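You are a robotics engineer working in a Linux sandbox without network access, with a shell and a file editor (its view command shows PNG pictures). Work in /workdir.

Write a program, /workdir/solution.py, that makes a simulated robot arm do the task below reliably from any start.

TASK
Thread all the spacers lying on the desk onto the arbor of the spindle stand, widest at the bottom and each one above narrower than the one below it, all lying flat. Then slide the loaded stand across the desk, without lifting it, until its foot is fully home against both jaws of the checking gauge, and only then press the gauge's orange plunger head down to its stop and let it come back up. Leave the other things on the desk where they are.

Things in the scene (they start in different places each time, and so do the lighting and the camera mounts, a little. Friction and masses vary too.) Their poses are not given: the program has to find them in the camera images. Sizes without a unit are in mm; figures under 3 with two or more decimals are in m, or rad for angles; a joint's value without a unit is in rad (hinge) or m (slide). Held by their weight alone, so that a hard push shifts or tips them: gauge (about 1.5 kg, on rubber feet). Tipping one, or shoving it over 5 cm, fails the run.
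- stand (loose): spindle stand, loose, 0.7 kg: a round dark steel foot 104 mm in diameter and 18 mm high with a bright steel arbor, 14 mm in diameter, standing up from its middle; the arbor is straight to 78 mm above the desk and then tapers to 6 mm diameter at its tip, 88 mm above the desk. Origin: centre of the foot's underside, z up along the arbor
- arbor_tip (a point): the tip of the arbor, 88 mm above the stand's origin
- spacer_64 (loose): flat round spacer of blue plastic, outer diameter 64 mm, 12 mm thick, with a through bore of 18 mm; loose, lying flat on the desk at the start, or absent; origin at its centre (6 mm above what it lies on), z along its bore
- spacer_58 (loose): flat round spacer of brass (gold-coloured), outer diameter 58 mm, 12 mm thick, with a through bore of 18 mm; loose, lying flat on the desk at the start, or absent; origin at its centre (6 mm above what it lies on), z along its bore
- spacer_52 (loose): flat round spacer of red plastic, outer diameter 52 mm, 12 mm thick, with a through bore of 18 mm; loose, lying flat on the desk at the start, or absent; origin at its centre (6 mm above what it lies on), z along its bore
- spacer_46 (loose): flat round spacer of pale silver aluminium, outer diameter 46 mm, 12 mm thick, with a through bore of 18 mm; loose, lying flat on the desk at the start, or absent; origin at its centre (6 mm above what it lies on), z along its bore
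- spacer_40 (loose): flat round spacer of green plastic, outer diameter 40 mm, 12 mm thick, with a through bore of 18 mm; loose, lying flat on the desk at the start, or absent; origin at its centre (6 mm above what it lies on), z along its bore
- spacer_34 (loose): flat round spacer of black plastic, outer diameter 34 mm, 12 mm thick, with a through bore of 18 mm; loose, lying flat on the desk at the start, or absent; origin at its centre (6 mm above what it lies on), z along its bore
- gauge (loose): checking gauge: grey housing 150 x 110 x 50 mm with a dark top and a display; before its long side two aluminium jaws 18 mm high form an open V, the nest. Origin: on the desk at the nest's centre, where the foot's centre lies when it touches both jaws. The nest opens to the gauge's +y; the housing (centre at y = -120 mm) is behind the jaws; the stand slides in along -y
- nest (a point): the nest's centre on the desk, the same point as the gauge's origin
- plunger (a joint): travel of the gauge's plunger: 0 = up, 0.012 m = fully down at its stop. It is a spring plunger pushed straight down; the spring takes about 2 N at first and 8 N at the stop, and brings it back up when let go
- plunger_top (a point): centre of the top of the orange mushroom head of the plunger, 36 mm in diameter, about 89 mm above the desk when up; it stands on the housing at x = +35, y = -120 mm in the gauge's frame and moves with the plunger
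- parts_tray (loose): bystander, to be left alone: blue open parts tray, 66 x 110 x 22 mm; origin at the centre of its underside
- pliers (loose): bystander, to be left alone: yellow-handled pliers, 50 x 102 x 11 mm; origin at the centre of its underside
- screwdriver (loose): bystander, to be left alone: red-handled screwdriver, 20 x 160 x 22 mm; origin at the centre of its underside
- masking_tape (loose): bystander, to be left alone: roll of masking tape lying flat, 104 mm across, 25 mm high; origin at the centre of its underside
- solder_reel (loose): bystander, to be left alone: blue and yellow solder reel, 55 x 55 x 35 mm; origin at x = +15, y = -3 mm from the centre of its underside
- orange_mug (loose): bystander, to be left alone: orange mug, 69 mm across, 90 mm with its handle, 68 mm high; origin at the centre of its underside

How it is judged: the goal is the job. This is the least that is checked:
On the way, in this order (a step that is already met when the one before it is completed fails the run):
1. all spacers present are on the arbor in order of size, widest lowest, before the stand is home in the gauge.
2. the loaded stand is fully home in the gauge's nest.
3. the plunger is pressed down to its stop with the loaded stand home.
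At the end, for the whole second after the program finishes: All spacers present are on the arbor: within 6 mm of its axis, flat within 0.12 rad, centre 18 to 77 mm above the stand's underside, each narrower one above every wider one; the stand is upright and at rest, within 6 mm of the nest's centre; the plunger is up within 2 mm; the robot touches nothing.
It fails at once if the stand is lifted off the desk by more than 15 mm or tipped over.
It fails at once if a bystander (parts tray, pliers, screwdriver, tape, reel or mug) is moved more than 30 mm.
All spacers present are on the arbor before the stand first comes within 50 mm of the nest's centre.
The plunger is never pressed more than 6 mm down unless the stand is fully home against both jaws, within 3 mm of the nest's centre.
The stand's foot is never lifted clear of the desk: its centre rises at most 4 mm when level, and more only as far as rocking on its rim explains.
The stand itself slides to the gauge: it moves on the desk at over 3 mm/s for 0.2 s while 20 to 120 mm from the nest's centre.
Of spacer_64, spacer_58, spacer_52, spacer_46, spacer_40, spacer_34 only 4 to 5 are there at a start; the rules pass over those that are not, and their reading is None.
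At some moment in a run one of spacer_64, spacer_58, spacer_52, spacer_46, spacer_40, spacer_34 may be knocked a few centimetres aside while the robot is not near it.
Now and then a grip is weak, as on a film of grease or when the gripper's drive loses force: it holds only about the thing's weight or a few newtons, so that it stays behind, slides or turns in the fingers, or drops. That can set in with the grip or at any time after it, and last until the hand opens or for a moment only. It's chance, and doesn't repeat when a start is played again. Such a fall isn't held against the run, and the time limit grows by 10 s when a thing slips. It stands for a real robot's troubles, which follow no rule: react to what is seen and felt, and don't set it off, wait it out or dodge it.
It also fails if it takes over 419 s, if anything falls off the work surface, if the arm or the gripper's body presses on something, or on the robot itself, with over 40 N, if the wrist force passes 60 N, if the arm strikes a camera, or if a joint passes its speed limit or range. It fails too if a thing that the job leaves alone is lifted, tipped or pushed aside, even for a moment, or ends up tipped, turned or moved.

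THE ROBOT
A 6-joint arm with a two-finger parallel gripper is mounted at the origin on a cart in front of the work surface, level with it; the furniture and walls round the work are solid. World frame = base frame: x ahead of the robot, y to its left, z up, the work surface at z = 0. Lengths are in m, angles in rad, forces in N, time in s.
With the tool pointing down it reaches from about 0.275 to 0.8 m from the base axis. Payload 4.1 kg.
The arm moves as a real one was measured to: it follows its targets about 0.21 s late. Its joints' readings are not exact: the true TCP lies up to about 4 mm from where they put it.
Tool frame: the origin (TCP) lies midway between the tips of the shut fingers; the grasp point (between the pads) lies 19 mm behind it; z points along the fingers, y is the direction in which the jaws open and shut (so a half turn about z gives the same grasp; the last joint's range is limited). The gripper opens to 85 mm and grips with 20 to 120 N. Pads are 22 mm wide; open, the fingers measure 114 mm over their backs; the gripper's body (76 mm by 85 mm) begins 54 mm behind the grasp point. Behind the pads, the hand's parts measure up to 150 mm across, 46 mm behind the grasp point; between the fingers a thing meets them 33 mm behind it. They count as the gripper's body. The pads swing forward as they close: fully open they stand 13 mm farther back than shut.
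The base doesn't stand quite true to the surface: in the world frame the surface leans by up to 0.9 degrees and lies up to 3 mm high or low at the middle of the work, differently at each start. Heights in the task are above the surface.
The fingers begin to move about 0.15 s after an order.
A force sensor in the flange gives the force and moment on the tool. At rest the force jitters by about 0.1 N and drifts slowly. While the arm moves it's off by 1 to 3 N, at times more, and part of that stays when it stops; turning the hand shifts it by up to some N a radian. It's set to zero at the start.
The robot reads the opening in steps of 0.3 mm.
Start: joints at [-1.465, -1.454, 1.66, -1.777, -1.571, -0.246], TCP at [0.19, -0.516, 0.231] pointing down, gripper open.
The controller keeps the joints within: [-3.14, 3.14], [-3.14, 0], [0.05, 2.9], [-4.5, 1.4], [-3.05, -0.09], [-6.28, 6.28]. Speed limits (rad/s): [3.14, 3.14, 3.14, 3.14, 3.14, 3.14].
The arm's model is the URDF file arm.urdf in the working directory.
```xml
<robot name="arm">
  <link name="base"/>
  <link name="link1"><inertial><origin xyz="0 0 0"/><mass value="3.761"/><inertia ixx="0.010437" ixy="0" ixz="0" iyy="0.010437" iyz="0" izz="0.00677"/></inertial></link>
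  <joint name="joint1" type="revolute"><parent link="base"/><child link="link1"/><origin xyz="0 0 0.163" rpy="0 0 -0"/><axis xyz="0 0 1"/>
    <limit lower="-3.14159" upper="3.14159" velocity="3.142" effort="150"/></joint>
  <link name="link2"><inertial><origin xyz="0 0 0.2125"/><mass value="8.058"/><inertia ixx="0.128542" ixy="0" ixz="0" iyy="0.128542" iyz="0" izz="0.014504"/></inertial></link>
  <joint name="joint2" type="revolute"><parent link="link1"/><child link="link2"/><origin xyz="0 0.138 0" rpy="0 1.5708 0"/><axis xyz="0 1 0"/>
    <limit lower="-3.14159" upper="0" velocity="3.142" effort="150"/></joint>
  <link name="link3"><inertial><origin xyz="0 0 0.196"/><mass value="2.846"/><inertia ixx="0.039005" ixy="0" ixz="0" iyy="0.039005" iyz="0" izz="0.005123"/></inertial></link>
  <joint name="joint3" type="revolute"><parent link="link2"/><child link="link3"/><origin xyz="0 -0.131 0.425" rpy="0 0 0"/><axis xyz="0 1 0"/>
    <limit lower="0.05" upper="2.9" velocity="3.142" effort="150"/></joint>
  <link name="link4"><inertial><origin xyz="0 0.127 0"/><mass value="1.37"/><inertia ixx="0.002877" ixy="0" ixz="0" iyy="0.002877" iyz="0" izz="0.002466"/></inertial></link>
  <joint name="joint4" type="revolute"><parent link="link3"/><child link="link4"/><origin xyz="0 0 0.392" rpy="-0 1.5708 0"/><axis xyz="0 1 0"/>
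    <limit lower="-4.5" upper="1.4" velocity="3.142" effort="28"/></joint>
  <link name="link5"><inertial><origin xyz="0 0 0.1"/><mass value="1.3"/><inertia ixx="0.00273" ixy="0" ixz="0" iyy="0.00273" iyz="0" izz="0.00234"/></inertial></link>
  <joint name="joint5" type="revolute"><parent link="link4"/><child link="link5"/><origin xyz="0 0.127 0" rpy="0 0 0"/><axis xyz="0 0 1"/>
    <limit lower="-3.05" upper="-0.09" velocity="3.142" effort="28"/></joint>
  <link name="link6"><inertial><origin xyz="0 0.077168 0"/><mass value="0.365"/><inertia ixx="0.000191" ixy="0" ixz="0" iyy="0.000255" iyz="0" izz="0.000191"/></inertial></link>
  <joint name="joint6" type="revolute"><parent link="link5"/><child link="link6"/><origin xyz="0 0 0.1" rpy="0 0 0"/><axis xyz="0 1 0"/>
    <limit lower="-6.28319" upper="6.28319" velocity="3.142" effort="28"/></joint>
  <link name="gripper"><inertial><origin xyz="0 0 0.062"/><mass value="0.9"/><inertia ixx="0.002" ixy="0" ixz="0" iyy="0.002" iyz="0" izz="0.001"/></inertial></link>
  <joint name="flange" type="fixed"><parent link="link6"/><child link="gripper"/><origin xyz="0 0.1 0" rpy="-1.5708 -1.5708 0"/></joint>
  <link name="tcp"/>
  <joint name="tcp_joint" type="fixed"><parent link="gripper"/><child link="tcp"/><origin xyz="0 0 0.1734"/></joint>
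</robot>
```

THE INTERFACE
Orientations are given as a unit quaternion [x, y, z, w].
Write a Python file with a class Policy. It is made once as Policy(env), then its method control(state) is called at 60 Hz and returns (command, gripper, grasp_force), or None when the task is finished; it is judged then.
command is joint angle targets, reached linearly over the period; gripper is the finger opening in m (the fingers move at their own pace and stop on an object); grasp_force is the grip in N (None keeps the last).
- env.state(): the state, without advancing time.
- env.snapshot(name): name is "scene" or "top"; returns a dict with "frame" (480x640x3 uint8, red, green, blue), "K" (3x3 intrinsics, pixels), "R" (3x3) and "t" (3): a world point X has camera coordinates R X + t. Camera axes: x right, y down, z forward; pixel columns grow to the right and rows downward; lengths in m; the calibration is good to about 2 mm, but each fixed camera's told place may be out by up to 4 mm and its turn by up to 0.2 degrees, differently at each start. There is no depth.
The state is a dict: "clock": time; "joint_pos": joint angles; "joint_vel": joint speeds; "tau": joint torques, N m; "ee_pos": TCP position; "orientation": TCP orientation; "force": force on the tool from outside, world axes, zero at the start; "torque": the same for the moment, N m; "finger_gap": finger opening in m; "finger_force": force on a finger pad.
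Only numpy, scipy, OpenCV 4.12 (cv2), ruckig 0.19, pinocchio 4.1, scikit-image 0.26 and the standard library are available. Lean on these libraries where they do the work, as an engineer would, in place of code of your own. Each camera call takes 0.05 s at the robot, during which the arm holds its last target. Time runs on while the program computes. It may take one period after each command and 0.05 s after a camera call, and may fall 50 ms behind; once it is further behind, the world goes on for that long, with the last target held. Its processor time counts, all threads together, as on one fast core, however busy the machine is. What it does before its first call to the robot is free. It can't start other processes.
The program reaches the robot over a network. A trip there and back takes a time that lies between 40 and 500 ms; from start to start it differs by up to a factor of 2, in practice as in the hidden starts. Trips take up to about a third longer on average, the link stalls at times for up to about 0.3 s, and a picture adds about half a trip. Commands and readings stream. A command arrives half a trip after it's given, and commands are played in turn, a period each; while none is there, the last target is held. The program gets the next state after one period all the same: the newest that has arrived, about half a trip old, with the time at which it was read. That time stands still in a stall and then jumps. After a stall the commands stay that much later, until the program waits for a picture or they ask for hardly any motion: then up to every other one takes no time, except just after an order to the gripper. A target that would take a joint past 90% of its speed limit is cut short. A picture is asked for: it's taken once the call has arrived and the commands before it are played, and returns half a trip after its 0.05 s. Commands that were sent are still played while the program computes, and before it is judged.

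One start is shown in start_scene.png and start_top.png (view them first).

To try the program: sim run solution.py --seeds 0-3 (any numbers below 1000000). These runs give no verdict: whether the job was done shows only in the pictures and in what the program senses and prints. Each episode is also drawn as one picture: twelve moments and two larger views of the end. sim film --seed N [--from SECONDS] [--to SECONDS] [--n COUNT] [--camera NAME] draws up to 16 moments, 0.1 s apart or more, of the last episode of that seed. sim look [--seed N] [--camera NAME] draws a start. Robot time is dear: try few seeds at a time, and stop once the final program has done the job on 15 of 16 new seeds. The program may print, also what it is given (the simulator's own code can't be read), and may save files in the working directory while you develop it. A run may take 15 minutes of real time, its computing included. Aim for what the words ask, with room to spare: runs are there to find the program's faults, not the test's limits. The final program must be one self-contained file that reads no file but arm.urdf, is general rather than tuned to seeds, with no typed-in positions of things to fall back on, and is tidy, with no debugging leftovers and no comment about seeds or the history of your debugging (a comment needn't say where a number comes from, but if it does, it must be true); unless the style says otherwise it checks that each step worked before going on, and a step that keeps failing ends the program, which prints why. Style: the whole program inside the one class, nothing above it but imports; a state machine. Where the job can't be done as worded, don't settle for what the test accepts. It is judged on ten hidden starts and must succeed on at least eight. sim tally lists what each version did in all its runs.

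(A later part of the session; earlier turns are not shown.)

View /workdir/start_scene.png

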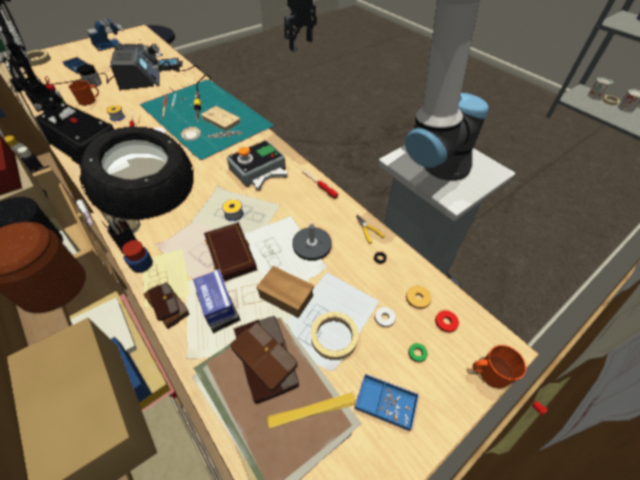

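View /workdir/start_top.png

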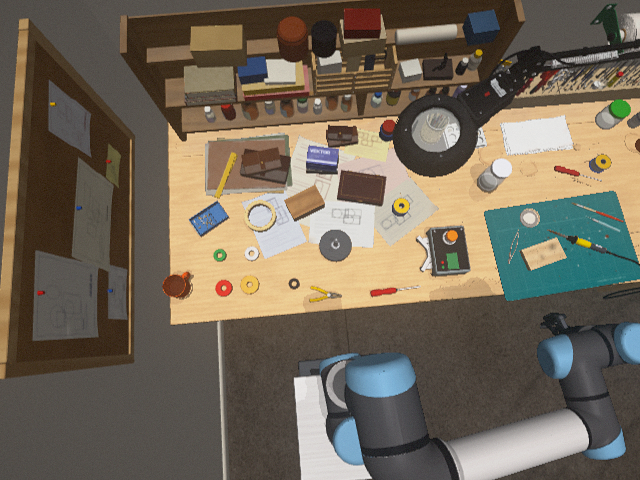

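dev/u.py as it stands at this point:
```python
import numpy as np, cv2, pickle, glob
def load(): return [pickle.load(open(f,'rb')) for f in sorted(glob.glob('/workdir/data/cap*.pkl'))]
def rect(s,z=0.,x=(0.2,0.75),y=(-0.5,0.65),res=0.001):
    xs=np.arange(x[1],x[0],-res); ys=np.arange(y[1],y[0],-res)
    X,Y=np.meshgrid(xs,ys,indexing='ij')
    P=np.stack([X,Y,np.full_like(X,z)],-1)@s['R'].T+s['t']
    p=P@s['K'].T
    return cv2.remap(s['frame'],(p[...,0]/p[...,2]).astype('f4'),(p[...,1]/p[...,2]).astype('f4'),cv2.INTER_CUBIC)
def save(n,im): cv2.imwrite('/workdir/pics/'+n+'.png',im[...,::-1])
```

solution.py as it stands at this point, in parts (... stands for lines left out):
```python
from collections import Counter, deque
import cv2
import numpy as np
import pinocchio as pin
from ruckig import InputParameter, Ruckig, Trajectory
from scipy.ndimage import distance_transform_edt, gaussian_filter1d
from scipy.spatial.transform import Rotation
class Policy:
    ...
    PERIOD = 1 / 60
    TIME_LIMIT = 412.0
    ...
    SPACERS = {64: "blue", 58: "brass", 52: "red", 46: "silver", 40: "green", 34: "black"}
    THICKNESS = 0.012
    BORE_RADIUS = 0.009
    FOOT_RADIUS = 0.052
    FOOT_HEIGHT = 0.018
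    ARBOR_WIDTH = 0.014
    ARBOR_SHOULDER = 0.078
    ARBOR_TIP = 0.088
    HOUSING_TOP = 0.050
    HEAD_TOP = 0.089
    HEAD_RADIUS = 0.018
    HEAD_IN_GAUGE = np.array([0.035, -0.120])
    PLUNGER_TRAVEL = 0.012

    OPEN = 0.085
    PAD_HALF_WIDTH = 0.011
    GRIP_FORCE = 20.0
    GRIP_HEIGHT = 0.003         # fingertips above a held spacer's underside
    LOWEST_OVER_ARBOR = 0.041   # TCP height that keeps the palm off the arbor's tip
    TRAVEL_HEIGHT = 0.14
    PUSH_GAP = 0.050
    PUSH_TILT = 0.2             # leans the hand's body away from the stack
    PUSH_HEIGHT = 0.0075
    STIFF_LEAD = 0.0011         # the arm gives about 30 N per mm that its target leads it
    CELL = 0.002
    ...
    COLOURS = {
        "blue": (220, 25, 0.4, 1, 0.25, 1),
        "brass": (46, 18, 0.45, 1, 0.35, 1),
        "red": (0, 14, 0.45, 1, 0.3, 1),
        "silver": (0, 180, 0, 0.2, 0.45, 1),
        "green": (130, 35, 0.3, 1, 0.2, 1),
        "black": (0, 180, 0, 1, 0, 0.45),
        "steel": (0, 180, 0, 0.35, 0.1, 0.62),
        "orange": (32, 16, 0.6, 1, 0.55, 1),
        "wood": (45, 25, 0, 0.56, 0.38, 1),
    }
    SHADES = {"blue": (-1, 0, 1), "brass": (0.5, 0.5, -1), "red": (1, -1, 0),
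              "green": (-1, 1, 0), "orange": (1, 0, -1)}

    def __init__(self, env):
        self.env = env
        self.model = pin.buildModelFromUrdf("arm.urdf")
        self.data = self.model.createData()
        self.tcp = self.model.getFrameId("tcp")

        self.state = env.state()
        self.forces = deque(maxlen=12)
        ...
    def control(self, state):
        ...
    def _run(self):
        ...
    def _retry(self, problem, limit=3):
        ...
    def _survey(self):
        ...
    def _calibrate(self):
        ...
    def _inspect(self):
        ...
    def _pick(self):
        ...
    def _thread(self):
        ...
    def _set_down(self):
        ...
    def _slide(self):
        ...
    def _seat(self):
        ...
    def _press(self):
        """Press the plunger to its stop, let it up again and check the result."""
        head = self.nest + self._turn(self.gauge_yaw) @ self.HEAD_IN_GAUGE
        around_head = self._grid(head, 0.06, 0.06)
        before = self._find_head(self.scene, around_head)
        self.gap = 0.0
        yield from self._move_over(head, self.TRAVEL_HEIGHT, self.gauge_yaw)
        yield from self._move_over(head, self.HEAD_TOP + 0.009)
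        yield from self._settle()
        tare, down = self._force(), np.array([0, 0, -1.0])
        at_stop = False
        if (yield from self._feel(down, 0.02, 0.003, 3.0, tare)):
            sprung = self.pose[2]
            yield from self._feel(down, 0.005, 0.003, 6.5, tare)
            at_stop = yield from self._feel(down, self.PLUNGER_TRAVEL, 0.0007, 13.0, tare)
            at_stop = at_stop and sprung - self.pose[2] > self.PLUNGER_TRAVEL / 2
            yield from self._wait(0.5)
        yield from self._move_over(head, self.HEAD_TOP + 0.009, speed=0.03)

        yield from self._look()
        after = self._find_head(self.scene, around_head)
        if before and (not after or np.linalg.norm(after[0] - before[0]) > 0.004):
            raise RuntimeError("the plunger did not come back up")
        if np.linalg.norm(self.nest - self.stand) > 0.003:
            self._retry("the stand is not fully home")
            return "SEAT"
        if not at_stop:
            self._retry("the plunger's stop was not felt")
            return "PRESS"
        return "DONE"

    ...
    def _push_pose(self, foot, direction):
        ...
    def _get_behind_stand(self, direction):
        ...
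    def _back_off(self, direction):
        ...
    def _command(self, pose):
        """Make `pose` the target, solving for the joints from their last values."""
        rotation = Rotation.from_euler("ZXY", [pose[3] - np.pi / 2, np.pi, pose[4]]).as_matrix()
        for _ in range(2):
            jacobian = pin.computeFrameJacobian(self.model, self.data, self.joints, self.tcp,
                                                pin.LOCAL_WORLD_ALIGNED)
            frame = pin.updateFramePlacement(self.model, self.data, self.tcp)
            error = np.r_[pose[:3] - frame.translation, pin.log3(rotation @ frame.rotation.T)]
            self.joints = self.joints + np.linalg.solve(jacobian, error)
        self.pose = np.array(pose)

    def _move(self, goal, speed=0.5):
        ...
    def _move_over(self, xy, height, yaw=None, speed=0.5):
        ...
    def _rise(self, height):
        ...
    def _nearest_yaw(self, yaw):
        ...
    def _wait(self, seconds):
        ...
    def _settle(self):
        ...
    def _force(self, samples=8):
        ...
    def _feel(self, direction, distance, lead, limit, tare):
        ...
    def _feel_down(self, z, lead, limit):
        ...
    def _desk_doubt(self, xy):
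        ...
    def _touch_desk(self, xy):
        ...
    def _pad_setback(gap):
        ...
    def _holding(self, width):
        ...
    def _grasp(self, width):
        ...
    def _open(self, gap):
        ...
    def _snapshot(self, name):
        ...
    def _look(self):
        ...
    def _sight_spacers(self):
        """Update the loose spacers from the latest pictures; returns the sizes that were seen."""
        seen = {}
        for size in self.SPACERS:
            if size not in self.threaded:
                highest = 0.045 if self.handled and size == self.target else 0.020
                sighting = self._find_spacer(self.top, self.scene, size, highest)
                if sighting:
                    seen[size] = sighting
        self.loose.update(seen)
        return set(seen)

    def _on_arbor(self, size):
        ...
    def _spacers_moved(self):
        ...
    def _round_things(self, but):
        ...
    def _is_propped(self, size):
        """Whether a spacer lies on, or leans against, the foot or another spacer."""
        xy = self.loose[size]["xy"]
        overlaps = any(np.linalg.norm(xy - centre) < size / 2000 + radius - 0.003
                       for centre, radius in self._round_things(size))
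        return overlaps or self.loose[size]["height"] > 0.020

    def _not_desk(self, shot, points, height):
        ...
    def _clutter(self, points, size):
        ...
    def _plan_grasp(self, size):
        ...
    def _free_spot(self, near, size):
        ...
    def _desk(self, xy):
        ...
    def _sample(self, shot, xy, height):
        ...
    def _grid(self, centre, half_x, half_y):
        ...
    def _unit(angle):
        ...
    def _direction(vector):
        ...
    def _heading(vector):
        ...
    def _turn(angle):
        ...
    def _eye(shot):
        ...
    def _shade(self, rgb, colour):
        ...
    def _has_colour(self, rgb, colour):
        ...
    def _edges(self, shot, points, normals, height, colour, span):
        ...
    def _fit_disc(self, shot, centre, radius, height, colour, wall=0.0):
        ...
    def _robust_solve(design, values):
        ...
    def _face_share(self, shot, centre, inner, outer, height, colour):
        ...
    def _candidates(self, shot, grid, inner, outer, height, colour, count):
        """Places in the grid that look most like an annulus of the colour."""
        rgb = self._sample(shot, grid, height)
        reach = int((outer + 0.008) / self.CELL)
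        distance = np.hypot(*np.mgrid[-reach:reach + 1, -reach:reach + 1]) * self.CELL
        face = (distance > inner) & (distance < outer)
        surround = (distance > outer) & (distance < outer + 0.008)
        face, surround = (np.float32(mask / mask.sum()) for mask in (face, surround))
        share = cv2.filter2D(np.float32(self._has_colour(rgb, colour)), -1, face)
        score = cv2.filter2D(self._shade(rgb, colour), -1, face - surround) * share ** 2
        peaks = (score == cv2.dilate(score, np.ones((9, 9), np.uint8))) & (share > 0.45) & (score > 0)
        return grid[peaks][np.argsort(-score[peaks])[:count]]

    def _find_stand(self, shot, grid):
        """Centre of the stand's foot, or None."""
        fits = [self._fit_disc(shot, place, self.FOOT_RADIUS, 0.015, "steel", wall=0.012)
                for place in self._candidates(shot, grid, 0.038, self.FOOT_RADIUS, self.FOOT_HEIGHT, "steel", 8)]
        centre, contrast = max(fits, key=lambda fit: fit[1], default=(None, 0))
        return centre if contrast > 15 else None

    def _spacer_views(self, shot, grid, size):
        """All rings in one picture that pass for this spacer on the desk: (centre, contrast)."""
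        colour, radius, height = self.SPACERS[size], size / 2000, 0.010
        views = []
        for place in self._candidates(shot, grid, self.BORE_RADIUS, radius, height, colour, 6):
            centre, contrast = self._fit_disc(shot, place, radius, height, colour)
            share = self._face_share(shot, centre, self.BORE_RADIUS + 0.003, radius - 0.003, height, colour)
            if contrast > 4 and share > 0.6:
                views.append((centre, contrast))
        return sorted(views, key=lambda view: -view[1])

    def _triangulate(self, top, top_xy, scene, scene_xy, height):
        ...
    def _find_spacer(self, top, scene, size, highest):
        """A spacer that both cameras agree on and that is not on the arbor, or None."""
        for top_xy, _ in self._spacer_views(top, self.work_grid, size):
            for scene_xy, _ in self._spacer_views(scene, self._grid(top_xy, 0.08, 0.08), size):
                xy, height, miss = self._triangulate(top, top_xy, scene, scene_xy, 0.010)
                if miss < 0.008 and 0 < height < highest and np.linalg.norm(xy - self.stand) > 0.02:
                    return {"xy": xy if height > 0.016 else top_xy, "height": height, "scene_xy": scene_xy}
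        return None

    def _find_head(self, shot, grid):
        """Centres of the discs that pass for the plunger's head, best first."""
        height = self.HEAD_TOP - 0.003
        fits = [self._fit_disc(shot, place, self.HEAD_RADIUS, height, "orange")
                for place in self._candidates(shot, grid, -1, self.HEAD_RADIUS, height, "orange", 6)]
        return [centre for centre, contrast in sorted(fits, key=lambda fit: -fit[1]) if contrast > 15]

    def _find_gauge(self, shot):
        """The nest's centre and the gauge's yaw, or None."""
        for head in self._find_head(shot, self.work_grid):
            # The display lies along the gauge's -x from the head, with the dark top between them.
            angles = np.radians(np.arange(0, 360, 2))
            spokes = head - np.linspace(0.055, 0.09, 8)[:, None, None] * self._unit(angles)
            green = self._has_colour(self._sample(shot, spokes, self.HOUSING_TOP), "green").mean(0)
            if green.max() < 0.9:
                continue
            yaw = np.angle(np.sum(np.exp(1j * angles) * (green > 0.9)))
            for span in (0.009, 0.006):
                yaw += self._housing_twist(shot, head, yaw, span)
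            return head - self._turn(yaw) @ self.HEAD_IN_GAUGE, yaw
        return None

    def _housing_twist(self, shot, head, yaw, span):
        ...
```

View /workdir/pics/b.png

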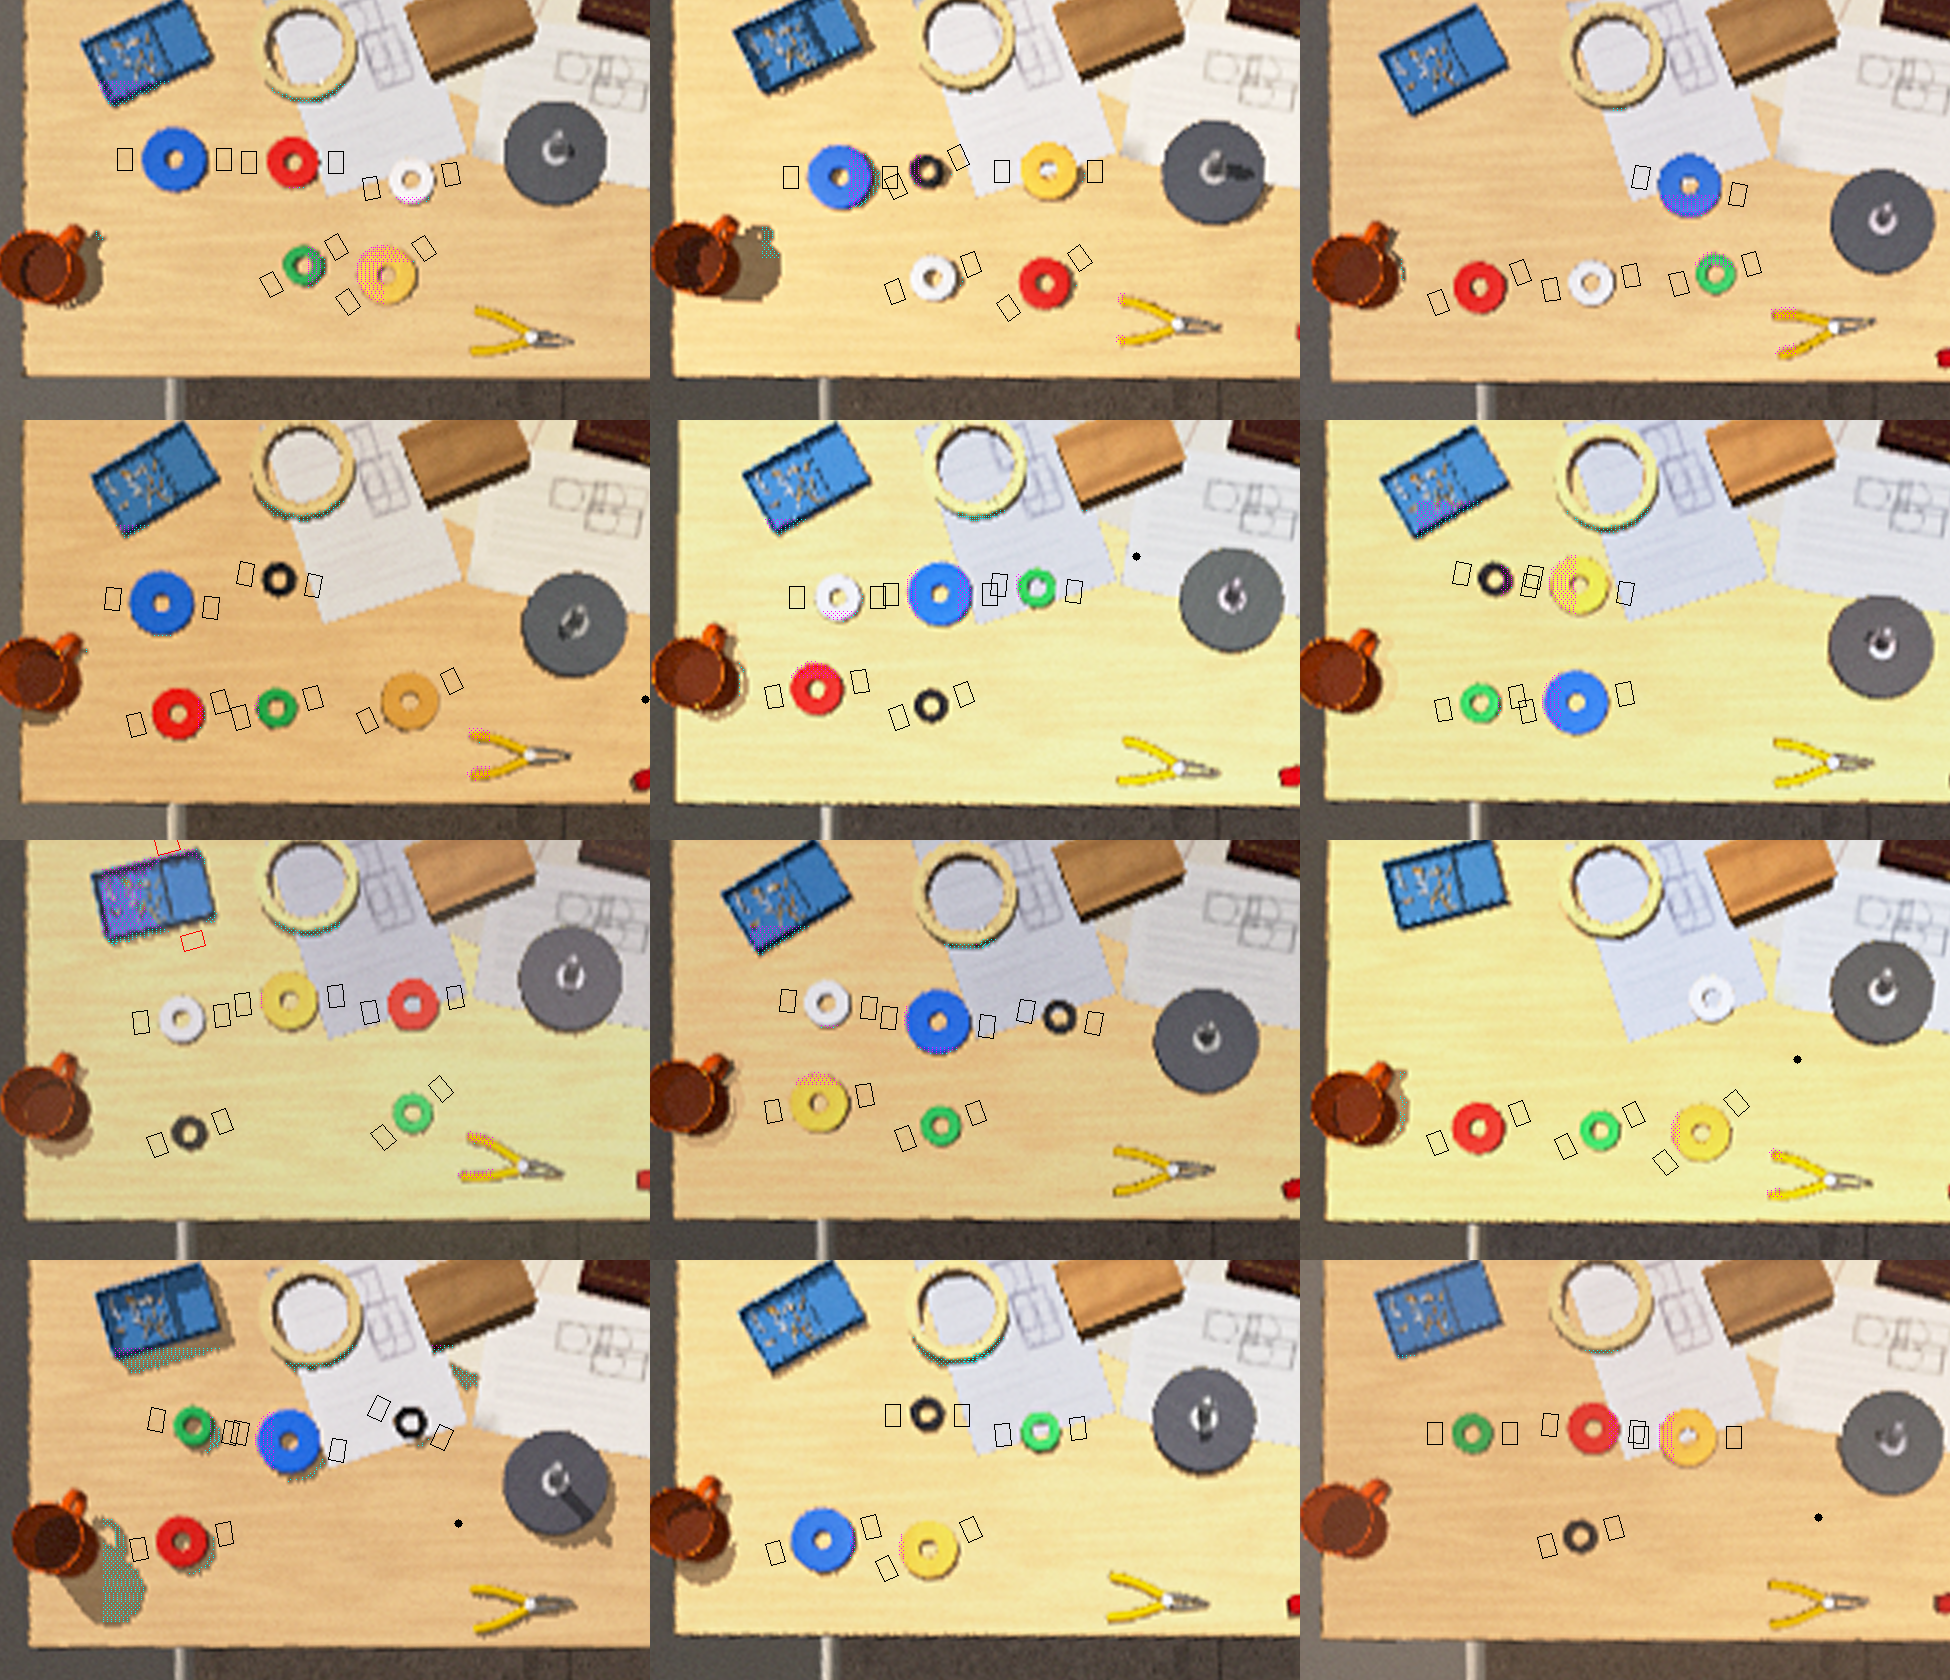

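```bash
cd /workdir; python3 - <<'E'
s=open('solution.py').read()
def rep(a,b):
    global s
    assert s.count(a)==1,a
    s=s.replace(a,b)
rep('[pose[3] - np.pi / 2, np.pi, pose[4]]','[pose[3] + np.pi / 2, np.pi, pose[4]]')
a=s.index('        reach = int((outer + 0.008)'); b=s.index('        peaks = (score')
s=s[:a]+'''        reach = int(outer / self.CELL)
        distance = np.hypot(*np.mgrid[-reach:reach + 1, -reach:reach + 1]) * self.CELL
        face = np.float32((distance > inner) & (distance < outer))
        face /= face.sum()
        share = cv2.filter2D(np.float32(self._has_colour(rgb, colour)), -1, face)
        shade = cv2.blur(self._shade(rgb, colour), (2, 2))
        steps = np.rint(self._unit(np.radians(np.arange(0, 360, 30))) * (outer + 0.005) / self.CELL).astype(int)
        surround = np.sort([np.roll(shade, step, (0, 1)) for step in steps], axis=0)[-4:-1].mean(0)
        score = (cv2.filter2D(shade, -1, face) - surround) * share ** 2
'''+s[b:]
rep('''            if contrast > 4 and share > 0.6:''','''            if contrast > self.LEAST_CONTRAST[colour] and share > 0.6:''')
rep('''              "green": (-1, 1, 0), "orange": (1, 0, -1)}
''','''              "green": (-1, 1, 0), "orange": (1, 0, -1)}
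    LEAST_CONTRAST = {"blue": 35, "brass": 6, "red": 20, "silver": 4, "green": 18, "black": 18,
                      "steel": 15, "orange": 10}
''')
rep('return centre if contrast > 15 else None','return centre if contrast > self.LEAST_CONTRAST["steel"] else None')
rep('''        return [centre for centre, contrast in sorted(fits, key=lambda fit: -fit[1]) if contrast > 15]''','''        fits.sort(key=lambda fit: -fit[1])
        return [centre for centre, contrast in fits if contrast > self.LEAST_CONTRAST["orange"]]''')
rep('''miss < 0.008 and 0 < height < highest''','''miss < 0.010 and -0.005 < height < highest''')
rep('''return {"xy": xy if height > 0.016 else top_xy,''','''return {"xy": xy if self.handled and height > 0.020 else top_xy,''')
rep('''self.target else 0.020''','''self.target else 0.025''')
rep('''return overlaps or self.loose[size]["height"] > 0.020''','''return overlaps or (self.handled and self.loose[size]["height"] > 0.020)''')
open('solution.py','w').write(s)
E
cat >> dev/vtest.py <<'E'
for i,d in enumerate(load()):
    v=Policy(Env(d)); list(v._survey())
    v.LEAST_CONTRAST=dict.fromkeys(v.LEAST_CONTRAST,0)
    print(i,[(k,c['name'],x*1e3,round(b)) for k in v.SPACERS for c in (v.top,v.scene) for x,b in v._spacer_views(c,v.work_grid,k) if k not in v.loose or np.linalg.norm(x-v.loose[k]['xy'])>.01], [v._fit_disc(v.scene,x,.018,.086,'orange')[1] for x in v._candidates(v.scene,v._grid(v.nest+[.035,-.12],.06,.06),-1,.018,.086,'orange',2)])
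E
python3 dev/vtest.py | sed 's/array//g; s/np.float..//g'
```

```text
0 t 0.42 [10.1  1.4] jaws lat 0.0 ax -0.7 head [([4.2, 4.5])]
    [(64, (10.1), (1.5)), (58, (11.6), (1.7)), (52, (10.3), (1.0)), (40, (10.0), (1.3))]
    false at .045: []
1 t 0.40 [ 1.2 -6.6] jaws lat 0.3 ax -0.4 head [([ 6.9, 11.2])]
    [(64, (14.8), (4.8)), (58, (11.6), (1.7)), (52, (10.2), (1.9)), (46, (14.4), (4.6)), (34, (10.8), (2.5))]
    false at .045: []
2 t 0.38 [-3.5 -4.1] jaws lat 0.0 ax -1.3 head [([0.7, 1.8])]
    [(64, (9.2), (0.7)), (52, (8.4), (1.8)), (46, (10.1), (0.6)), (40, (6.9), (2.9))]
    false at .045: []
3 t 0.40 [-7.4  2.3] jaws lat -1.2 ax -0.2 head [([2.2, 5.6])]
    [(64, (8.8), (1.6)), (58, (11.0), (1.1)), (52, (10.7), (1.8)), (46, (-1.3), (9.4)), (40, (9.3), (1.3)), (34, (6.0), (3.4))]
    false at .045: []
4 t 0.39 [-1.1  6.5] jaws lat -1.3 ax -0.9 head [([ 3. , -3.1])]
    [(64, (7.3), (4.1)), (52, (10.6), (4.5)), (46, (11.1), (4.5)), (40, (7.6), (3.2)), (34, (7.4), (4.1))]
    false at .045: []
5 t 0.39 [-5.8  1.2] jaws lat 0.2 ax -0.4 head [([5.6, 5.3])]
    [(64, (12.8), (2.9)), (58, (13.6), (3.4)), (40, (14.6), (4.4)), (34, (10.7), (2.3))]
    false at .045: []
6 t 0.38 [-0.2  1.1] jaws lat -1.4 ax -0.9 head [([0.4, 0.8])]
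    [(58, (10.8), (1.4)), (52, (9.0), (1.3)), (46, (12.4), (2.3)), (40, (10.0), (0.9)), (34, (7.4), (2.6))]
    false at .045: []
7 t 0.36 [ 3.7 -1.5] jaws lat 0.2 ax -0.7 head [([3.5, 6.8])]
    [(64, (11.6), (1.7)), (58, (13.9), (3.5)), (46, (16.4), (5.2)), (40, (10.5), (1.0)), (34, (7.4), (2.3))]
    false at .045: []
8 t 0.41 [-5.  -1.4] jaws lat -1.0 ax -0.9 head [([0.3, 1.5])]
    [(58, (10.3), (0.3)), (52, (8.7), (1.1)), (46, (11.7), (1.5)), (40, (8.7), (1.1))]
    false at .045: []
9 t 0.40 [-3.2 -0. ] jaws lat -0.3 ax -1.0 head [([-61. , 856.3])]
    [(64, (5.4), (3.9)), (52, (5.5), (3.8)), (40, (5.4), (3.7)), (34, (4.9), (4.5))]
    false at .045: []
10 t 0.40 [ 5.5 -2.5] jaws lat -1.4 ax -1.0 head [([0.6, 1.5])]
    [(64, (8.9), (1.0)), (58, (11.5), (1.4)), (40, (8.7), (1.2)), (34, (5.0), (4.2))]
    false at .045: []
11 t 0.40 [ 2.  -0.2] jaws lat -0.5 ax -0.2 head [([3. , 2.3])]
    [(58, (9.2), (0.9)), (52, (9.4), (0.8)), (40, (9.2), (1.2)), (34, (7.3), (2.6))]
    false at .045: []
1.3753461798549083e-05
  R =
 5.85844e-16           -1  1.51177e-17
   -0.980067 -2.37586e-16    -0.198669
    0.198669   4.3334e-16    -0.980067
  p =        0.5  0.0565961 0.00439251
 [ 0.5  0.1  0.  -3.1  0.2]
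0 [(64, 'top', ([655.3, 422. ]), 14), (58, 'top', ([698.1, 109.4]), 0), (46, 'top', ([ 719.4, -536.1]), 13), (46, 'scene', ([537.7, 138.5]), 36), (46, 'scene', ([ 513.1, -451.6]), 35), (40, 'top', ([ 478.3, -400.5]), 1), (34, 'top', ([ 450.9, -430.9]), 43), (34, 'top', ([ 793.9, -288.6]), 3), (34, 'top', ([435.1, 514.9]), 2), (34, 'top', ([456.1, 512. ]), 1), (34, 'scene', ([435.1, 605.7]), 1), (34, 'scene', ([ 419. , -464.8]), 0)] [(62.863846)]
1 [(64, 'top', ([690.9, 376.4]), 32), (64, 'top', ([672.7, 419.5]), 1), (64, 'top', ([659.2, 423.5]), 0), (46, 'scene', ([ 500.5, -439.5]), 40), (46, 'scene', ([ 590.6, -610.7]), 10), (46, 'scene', ([ 798.6, -109. ]), 1), (34, 'top', ([ 438.7, -428.5]), 29), (34, 'top', ([ 799.4, -451.6]), 4), (34, 'top', ([556.5, -45.5]), 0), (34, 'top', ([ 539.6, -453.8]), 0), (34, 'scene', ([467.4, 480.9]), 20)] [(67.7697)]
2 [(64, 'scene', ([668.8, 380.4]), 22), (58, 'top', ([675.8, 102.4]), 1), (58, 'top', ([693.5, 110.1]), 1), (58, 'scene', ([666.5,  84.9]), 1), (46, 'top', ([ 792.4, -158.8]), 0), (46, 'top', ([ 794.8, -137.5]), 0), (46, 'top', ([ 791.4, -174. ]), 0), (46, 'scene', ([ 582. , -628.9]), 5), (46, 'scene', ([ 794.4, -115.9]), 0), (40, 'top', ([ 477.3, -413.4]), 3), (40, 'top', ([ 457.8, -414.6]), 1), (34, 'top', ([ 438.5, -361. ]), 13), (34, 'top', ([ 567.5, -448.5]), 7), (34, 'top', ([ 797.8, -459.6]), 3), (34, 'top', ([ 452.8, -449.1]), 2), (34, 'scene', ([ 425.1, -483.1]), 1)] [(66.67204)]
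3 [(64, 'top', ([671. , 368.4]), 35), (64, 'top', ([644.7, 412.1]), 13), (46, 'top', ([ 716.4, -526.6]), 13), (46, 'top', ([660.5, 245.2]), 1), (46, 'top', ([631.8,  51.5]), 1), (40, 'top', ([ 495.4, -367.9]), 1), (34, 'top', ([778.6, 153.1]), 4), (34, 'top', ([ 795.5, -451. ]), 3), (34, 'top', ([ 497.8, -402.4]), 3), (34, 'scene', ([ 793.6, -507.4]), 2)] [(45.29612)]
4 [(64, 'scene', ([676.9, 376.2]), 1), (58, 'top', ([674.2, 105. ]), 2), (58, 'top', ([689. , 110.1]), 1), (58, 'scene', ([664.5,  92.8]), 1), (46, 'top', ([ 712.4, -534.1]), 9), (46, 'scene', ([ 522.8, -444.2]), 36), (46, 'scene', ([ 794.4, -108.3]), 0), (40, 'top', ([ 488.5, -385. ]), 2), (40, 'top', ([ 472.3, -382.8]), 1), (34, 'top', ([ 464.1, -416.7]), 50), (34, 'top', ([ 786.8, -281.4]), 2), (34, 'top', ([ 797.3, -463.5]), 1), (34, 'top', ([777.7, 148.1]), 0), (34, 'scene', ([472.4, 503.4]), 29), (34, 'scene', ([ 797.1, -514.3]), 1), (34, 'scene', ([291.3, 619.5]), 0)] [(0.0)]
5 [(58, 'scene', ([648.6,  80.8]), 0), (46, 'scene', ([ 531.6, -416.1]), 26), (40, 'top', ([ 495.2, -369.8]), 1), (34, 'top', ([ 470.5, -401.3]), 38), (34, 'top', ([797.3, -20.7]), 4), (34, 'top', ([ 786.4, -284.1]), 3), (34, 'scene', ([467.4, 498.3]), 32), (34, 'scene', ([760.6, -49.7]), 4), (34, 'scene', ([ 441. , -437.8]), 2), (34, 'scene', ([276.5, 557. ]), 0)] [(42.4423)]
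6 [(64, 'scene', ([672.4, 371.7]), 23), (58, 'top', ([679.3, 105.9]), 0), (46, 'top', ([ 723.8, -533.5]), 11), (46, 'top', ([ 796.1, -156.2]), 1), (46, 'scene', ([ 800. , -113.2]), 0), (40, 'top', ([ 491.7, -404.3]), 1), (40, 'top', ([ 475.8, -404.5]), 1), (34, 'top', ([ 468.5, -438.7]), 26), (34, 'top', ([ 580.5, -446.4]), 13), (34, 'top', ([ 793.3, -281.4]), 1), (34, 'top', ([ 457.6, -350. ]), 1), (34, 'scene', ([ 430.3, -477.5]), 17), (34, 'scene', ([256.4, 613.5]), 0)] [(66.22349)]
7 [(46, 'top', ([ 798.1, -150. ]), 0), (40, 'top', ([ 487.7, -364.4]), 4), (40, 'top', ([ 471.1, -362.3]), 1), (34, 'top', ([ 463. , -396.6]), 34), (34, 'top', ([ 458.3, -306.1]), 0), (34, 'top', ([ 423.5, -592.6]), 0), (34, 'scene', ([470., 498.]), 12), (34, 'scene', ([281.4, 530.8]), 1)] [(35.579586)]
8 [(64, 'top', ([683.1, 377.5]), 23), (64, 'scene', ([681.3, 378.7]), 15), (46, 'scene', ([ 531.1, -401.2]), 36), (46, 'scene', ([ 797.5, -110.6]), 1), (40, 'top', ([ 481.4, -370.4]), 1), (40, 'top', ([ 495.6, -368.5]), 0), (34, 'top', ([ 480.1, -404.9]), 55), (34, 'top', ([ 591.4, -395.4]), 43), (34, 'top', ([798.5, -24.2]), 9), (34, 'top', ([ 794.5, -283.1]), 3), (34, 'scene', ([ 447.3, -442.5]), 16), (34, 'scene', ([768.6, 165.5]), 0)] [(34.889687)]
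9 [(58, 'top', ([670.7, 104.2]), 0), (58, 'scene', ([682.1, 608.7]), 0), (46, 'top', ([ 788.4, -148. ]), 0), (46, 'scene', ([ 477.6, -441.1]), 35), (46, 'scene', ([ 445.2, -305.8]), 9), (46, 'scene', ([ 573.4, -627.2]), 5), (40, 'top', ([ 430.2, -384.1]), 0), (34, 'top', ([ 417.3, -417.2]), 27), (34, 'top', ([777.2, 148.6]), 3), (34, 'top', ([794.6, 220.7]), 0), (34, 'scene', ([417.5, 483.6]), 2), (34, 'scene', ([803.5,  96.1]), 1)] [(0.0)]
10 [(64, 'top', ([648.8, 416.1]), 19), (64, 'top', ([679.1, 375.1]), 2), (58, 'top', ([682.4, 106. ]), 1), (58, 'scene', ([514.7, 601.7]), 0), (46, 'top', ([ 793.9, -181.5]), 1), (46, 'top', ([ 724.5, -533. ]), 1), (46, 'scene', ([ 562.7, -446.6]), 38), (46, 'scene', ([ 800.7, -111.8]), 0), (40, 'top', ([ 516. , -410.8]), 2), (40, 'top', ([ 531.1, -409.4]), 0), (34, 'top', ([ 514.2, -446. ]), 5), (34, 'top', ([ 794.7, -442.3]), 3), (34, 'top', ([ 621.2, -439.2]), 2), (34, 'scene', ([ 589.6, -472. ]), 1), (34, 'scene', ([765.3, -47. ]), 0)] [(66.501366)]
11 [(64, 'scene', ([682.9, 387.2]), 1), (52, 'top', ([ 697.2, -146.3]), 1), (52, 'top', ([ 754.1, -114.5]), 0), (46, 'top', ([ 797.1, -135.9]), 0), (46, 'top', ([314.4, 394.7]), 0), (40, 'top', ([ 498.3, -403.4]), 1), (40, 'top', ([ 484.6, -402.5]), 1), (34, 'top', ([ 581.6, -453.5]), 15), (34, 'top', ([ 469.7, -338.6]), 1), (34, 'scene', ([429.2, 497.9]), 9), (34, 'scene', ([ 438.2, -471.5]), 0)] [(48.9743)]
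```

```bash
cd /workdir; cat > dev/ed.py <<'E'
s=open('/workdir/solution.py').read()
def rep(a,b):
    global s
    assert s.count(a)==1,(s.count(a),a)
    s=s.replace(a,b)
def between(a,b,new):
    global s
    i=s.index(a); j=s.index(b,i); s=s[:i]+new+s[j:]
def done(): open('/workdir/solution.py','w').write(s)
E
python3 - <<'E'
exec(open('dev/ed.py').read())
rep('(distance > inner) & (distance < outer))','(distance > inner + 0.003) & (distance < outer - 0.003))')
rep('''        around_head = self._grid(head, 0.06, 0.06)
        before = self._find_head(self.scene, around_head)
''','''        before = self._head_in_scene(head)
''')
rep('''        after = self._find_head(self.scene, around_head)
        if before and (not after or np.linalg.norm(after[0] - before[0]) > 0.004):''','''        if np.linalg.norm(self._head_in_scene(head) - before) > 0.003:''')
between('    def _find_head(','    def _find_gauge','''    def _head_in_scene(self, head):
        """Where the scene camera shows the plunger's head; the place shifts with its height."""
        points = self._grid(head, 0.04, 0.04)
        orange = self._has_colour(self._sample(self.scene, points, self.HEAD_TOP), "orange")
        return points[orange].mean(0) if orange.any() else head

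''')
rep('''        for head in self._find_head(shot, self.work_grid):
''','''        height = self.HEAD_TOP - 0.003
        for place in self._candidates(shot, self.work_grid, -1, self.HEAD_RADIUS, height, "orange", 6):
            head, contrast = self._fit_disc(shot, place, self.HEAD_RADIUS, height, "orange")
''')
rep('if green.max() < 0.9:','if contrast < self.LEAST_CONTRAST["orange"] or green.max() < 0.9:')
rep('''        for top_xy, _ in self._spacer_views(top, self.work_grid, size):
''','''        colour, spokes = self.SPACERS[size], self._unit(np.radians(np.arange(0, 360, 20)))
        for top_xy, _ in self._spacer_views(top, self.work_grid, size):
            _, bore = self._edges(top, top_xy + self.BORE_RADIUS * spokes, -spokes, 0.010, colour, 0.003)
            if np.median(bore) < self.LEAST_CONTRAST[colour] or np.linalg.norm(top_xy) > self.REACH:
                continue
''')
rep('''    OPEN = 0.085
''','''    REACH = 0.8
    OPEN = 0.085
''')
done()
E
cat > dev/vt2.py <<'E'
from u import *
import sys
sys.path.insert(0,'/workdir')
from solution import Policy
np.set_printoptions(precision=0,suppress=True,linewidth=200)
class Env:
    def __init__(s,d,k): s.d=d; s.k=k
    def state(s): return s.d['state']
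    def snapshot(s,n): return s.d[n][s.k]
for i,d in enumerate(load()):
  for k in (0,1):
    v=Policy(Env(d,k)); list(v._survey())
    sp=v._unit(np.radians(np.arange(0, 360, 20)))
    bore=lambda x,k: round(np.median(v._edges(v.top, x + .009 * sp, -sp, 0.010, v.SPACERS[k], 0.003)[1]))
    head=v.nest+v._turn(v.gauge_yaw)@v.HEAD_IN_GAUGE
    print(i,list(v.loose),(v._head_in_scene(head)-head)*1e3,[(k,'T' if k in v.loose and np.linalg.norm(x-v.loose[k]['xy'])<.01 else x*1e3,round(b),bore(x,k)) for k in (64,58,46,34) for x,b in v._spacer_views(v.top,v.work_grid,k)])
E
python3 dev/vt2.py | sed 's/array//g; s/np.float..//g'
```

```text
0 [64, 58, 52, 46, 40] [ 7. 11.] [(64, 'T', 164, 167), (58, 'T', 46, 49), (46, 'T', 20, 77), (34, ([ 451., -431.]), 43, 4)]
0 [64, 58, 52, 46, 40] [ 7. 11.] [(64, 'T', 166, 168), (58, 'T', 45, 50), (46, 'T', 20, 79), (34, ([ 451., -431.]), 43, 3)]
1 [64, 58, 52, 46, 34] [ 9. 17.] [(64, 'T', 170, 167), (58, 'T', 76, 107), (46, 'T', 65, 108), (34, 'T', 118, 123), (34, ([ 439., -428.]), 29, 2)]
1 [64, 58, 52, 46, 34] [ 9. 17.] [(64, 'T', 168, 165), (58, 'T', 74, 106), (46, 'T', 64, 110), (34, 'T', 117, 124)]
2 [64, 52, 46, 40] [3. 8.] [(64, 'T', 124, 153), (46, 'T', 67, 73)]
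2 [64, 52, 46, 40] [3. 8.] [(64, 'T', 123, 154), (46, 'T', 66, 74), (34, ([ 566., -449.]), 40, 2), (34, ([ 455., -449.]), 35, 2)]
3 [64, 58, 52, 40, 34] [4. 9.] [(64, 'T', 178, 179), (58, 'T', 32, 36), (46, ([ 716., -527.]), 13, 0), (34, 'T', 131, 137)]
3 [64, 58, 52, 40, 34] [4. 9.] [(64, 'T', 178, 182), (58, 'T', 31, 35), (46, ([ 716., -527.]), 6, 1), (34, 'T', 131, 136), (34, ([ 500., -402.]), 29, 2)]
4 [64, 52, 46, 40, 34] [4. 3.] [(64, 'T', 171, 185), (46, 'T', 53, 66), (34, 'T', 130, 136), (34, ([ 463., -417.]), 54, 2)]
4 [64, 52, 46, 40, 34] [4. 2.] [(64, 'T', 173, 184), (46, 'T', 53, 68), (34, 'T', 130, 136), (34, ([ 463., -417.]), 54, 3)]
5 [64, 58, 40, 34] [ 8. 10.] [(64, 'T', 179, 191), (58, 'T', 49, 52), (34, 'T', 122, 136), (34, ([ 470., -401.]), 38, 1)]
5 [64, 58, 40, 34] [ 8. 10.] [(64, 'T', 182, 191), (58, 'T', 50, 52), (46, ([ 714., -530.]), 20, 2), (34, 'T', 123, 136), (34, ([ 471., -401.]), 39, 2)]
6 [58, 52, 46, 40, 34] [2. 7.] [(58, 'T', 42, 46), (46, 'T', 51, 58), (34, 'T', 99, 117)]
6 [58, 52, 46, 40, 34] [2. 7.] [(58, 'T', 42, 45), (46, 'T', 52, 59), (34, 'T', 98, 119), (34, ([ 467., -438.]), 31, 3)]
7 [64, 58, 46, 40, 34] [ 5. 11.] [(64, 'T', 170, 190), (58, 'T', 43, 45), (46, 'T', 60, 76), (34, 'T', 115, 125), (34, ([ 463., -397.]), 34, 3)]
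7 [64, 58, 46, 40, 34] [ 5. 11.] [(64, 'T', 170, 187), (58, 'T', 44, 47), (46, 'T', 59, 77), (34, 'T', 114, 125)]
8 [58, 52, 46, 40] [2. 6.] [(58, 'T', 52, 56), (46, 'T', 17, 24), (34, ([ 480., -405.]), 55, 2), (34, ([ 591., -395.]), 43, 2)]
8 [58, 52, 46, 40] [2. 6.] [(58, 'T', 52, 54), (46, 'T', 17, 25), (34, ([ 592., -395.]), 45, 3), (34, ([ 481., -405.]), 28, 2)]
9 [64, 52, 40, 34] [3. 4.] [(64, 'T', 158, 169), (34, 'T', 133, 142)]
9 [64, 52, 40, 34] [3. 4.] [(64, 'T', 159, 169), (34, 'T', 133, 141)]
10 [64, 58, 40, 34] [2. 9.] [(64, 'T', 177, 183), (58, 'T', 51, 61), (46, ([ 725., -533.]), 9, 0), (34, 'T', 120, 137)]
10 [64, 58, 40, 34] [2. 9.] [(64, 'T', 174, 179), (58, 'T', 50, 60), (34, 'T', 120, 136), (34, ([ 514., -446.]), 46, 2)]
11 [58, 52, 40, 34] [5. 9.] [(58, 'T', 49, 92), (34, 'T', 105, 112)]
11 [58, 52, 40, 34] [5. 9.] [(58, 'T', 49, 92), (34, 'T', 105, 112)]
```

```bash
cd /workdir; cat > dev/wrap.txt <<'E'


import pickle, os
Base = Policy
class Policy(Base):
    def __init__(s, env):
        s.log=[]; s.shots=[]; s.marks=[]; s.cur=''
        Base.__init__(s, env)
        s.tag='%d'%os.getpid()
        for n in ('survey','calibrate','inspect','pick','thread','set_down','slide','seat','press'):
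            setattr(s,'_'+n,s.wrap(n,getattr(s,'_'+n)))
        s.hook_init()
    def hook_init(s): pass
    def hook(s,out): return out
    def wrap(s,n,f):
        def g():
            i=len(s.log); t=s.state['clock']; s.cur=n; s.t0=t; s.marks.append((n,i))
            r=yield from f()
            L=np.array(s.log[i:]) if len(s.log)>i else np.zeros((1,16))
            F=L[:,9:12]-L[0,9:12]
            x=''
            if n in('inspect','slide','seat','press','calibrate'): x='stand %s nest %s %.1f'%(np.round(s.stand*1e3,1),np.round(s.nest*1e3,1),np.degrees(s.gauge_yaw))
            if n=='inspect': x+=' h '+str({k:round(float(v['height'])*1e3) for k,v in s.loose.items()})
            if n=='calibrate': x+=' shift %s'%{k:np.round(v*1e3,1).tolist() for k,v in s.camera_shift.items()}
            if n=='pick': x='%d plane %s ff %.1f gap %.1f'%(s.target,np.round(s.plane*1e3,1),s.state['finger_force'],s.state['finger_gap']*1e3)
            if n=='slide': x+=' Fs %.1f shift %s'%(s.slide_force,np.round(s.camera_shift['top']*1e3,1))
            if n!='survey': print('%5.1f %s>%s Fxy %.0f Fz %.0f %s'%(t,n,r,np.linalg.norm(F[:,:2],axis=1).max(),np.abs(F[:,2]).max(),x))
            return r
        return g
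    def _snapshot(s,n):
        r=Base._snapshot(s,n)
        s.shots.append(dict(r,frame=r['frame'].astype('u1'),clock=s.state['clock'],cur=s.cur,plane=s.plane.copy(),shift={k:v.copy() for k,v in s.camera_shift.items()},threaded=list(s.threaded),target=s.target,handled=s.handled,loose=dict(s.loose)))
        return r
    def control(s,st):
        s.log.append(np.r_[st['clock'],s.pose,st['ee_pos'],st['force'],st['finger_gap'],st['finger_force'],s.gap,0])
        out=Base.control(s,st)
        if out is None:
            pickle.dump(dict(log=np.array(s.log),shots=s.shots,marks=s.marks,state=st),open('data/run%s.pkl'%s.tag,'wb')); print('saved',s.tag)
            return None
        return s.hook(out)
E
cat solution.py dev/wrap.txt > dev/t.py; time sim run dev/t.py --seeds 0
```

```text
seed 0: ran (151.41 s, 1.96 s of it while the program computed)
  peaks (forces smoothed over 0.04 s; joint_speed as a share of its limit): {'wrist_N': 30.65, 'joint_speed': 0.86}
  printed:
      1.4 calibrate>INSPECT Fxy 19 Fz 20 stand [567.4  -3.3] nest [ 522.7 -272.5] -11.1 shift {'top': [-1.2, -1.5], 'scene': [6.9, -2.2]}
     26.9 inspect>PICK Fxy 0 Fz 0 stand [566.2  -4.8] nest [ 521.5 -274.1] -11.1 h {64: 12, 58: 12, 52: 12, 46: 12, 40: 11}
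     28.4 pick>THREAD Fxy 14 Fz 12 64 plane [ 3.9  0.8 10. ] ff 22.2 gap 63.4
     45.1 thread>INSPECT Fxy 4 Fz 3 
     56.4 inspect>PICK Fxy 8 Fz 3 stand [566.   -4.8] nest [ 522.3 -275.3] -11.1 h {58: 10, 52: 7, 46: 9, 40: 7}
     60.6 pick>THREAD Fxy 16 Fz 30 58 plane [ 3.9  2.4 10. ] ff 21.4 gap 55.9
     76.4 thread>INSPECT Fxy 3 Fz 2 
     87.6 inspect>PICK Fxy 10 Fz 4 stand [566.   -4.8] nest [ 522.2 -275.3] -11.1 h {52: 7, 46: 9, 40: 7}
     91.8 pick>THREAD Fxy 13 Fz 8 52 plane [ 3.9  2.4 10. ] ff 20.9 gap 50.7
    102.5 thread>INSPECT Fxy 3 Fz 3 
    113.2 inspect>PICK Fxy 11 Fz 3 stand [566.   -4.8] nest [ 522.4 -275.3] -11.1 h {46: 9, 40: 7}
    122 s: a spacer moved while the hand was on its way to spacer 46; trying again.
    117.7 pick>INSPECT Fxy 9 Fz 4 46 plane [ 3.9  2.4 10. ] ff 0.0 gap 66.1
    121.8 inspect>PICK Fxy 9 Fz 4 stand [566.   -4.7] nest [ 522.2 -275.4] -11.1 h {46: 9, 40: 7}
    131 s: a spacer moved while the hand was on its way to spacer 46; trying again.
    126.8 pick>INSPECT Fxy 9 Fz 4 46 plane [ 3.9  2.4 10. ] ff 0.0 gap 66.1
    130.9 inspect>PICK Fxy 9 Fz 4 stand [566.   -4.9] nest [ 522.2 -275.4] -11.1 h {46: 9, 40: 7}
    140 s: a spacer moved while the hand was on its way to spacer 46; trying again.
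    136.0 pick>INSPECT Fxy 9 Fz 2 46 plane [ 3.9  2.4 10. ] ff 0.0 gap 66.1
    140.1 inspect>PICK Fxy 7 Fz 3 stand [565.9  -4.8] nest [ 522.2 -275.3] -11.1 h {46: 9, 40: 7}
    Stopped, job not done: a spacer moved while the hand was on its way to spacer 46 (4 times)
    saved 1413
seed 0 drawn, picture: /workdir/pics/film_14_0.png
1 run

real	3m57.107s
user	0m0.027s
sys	0m0.005s
```

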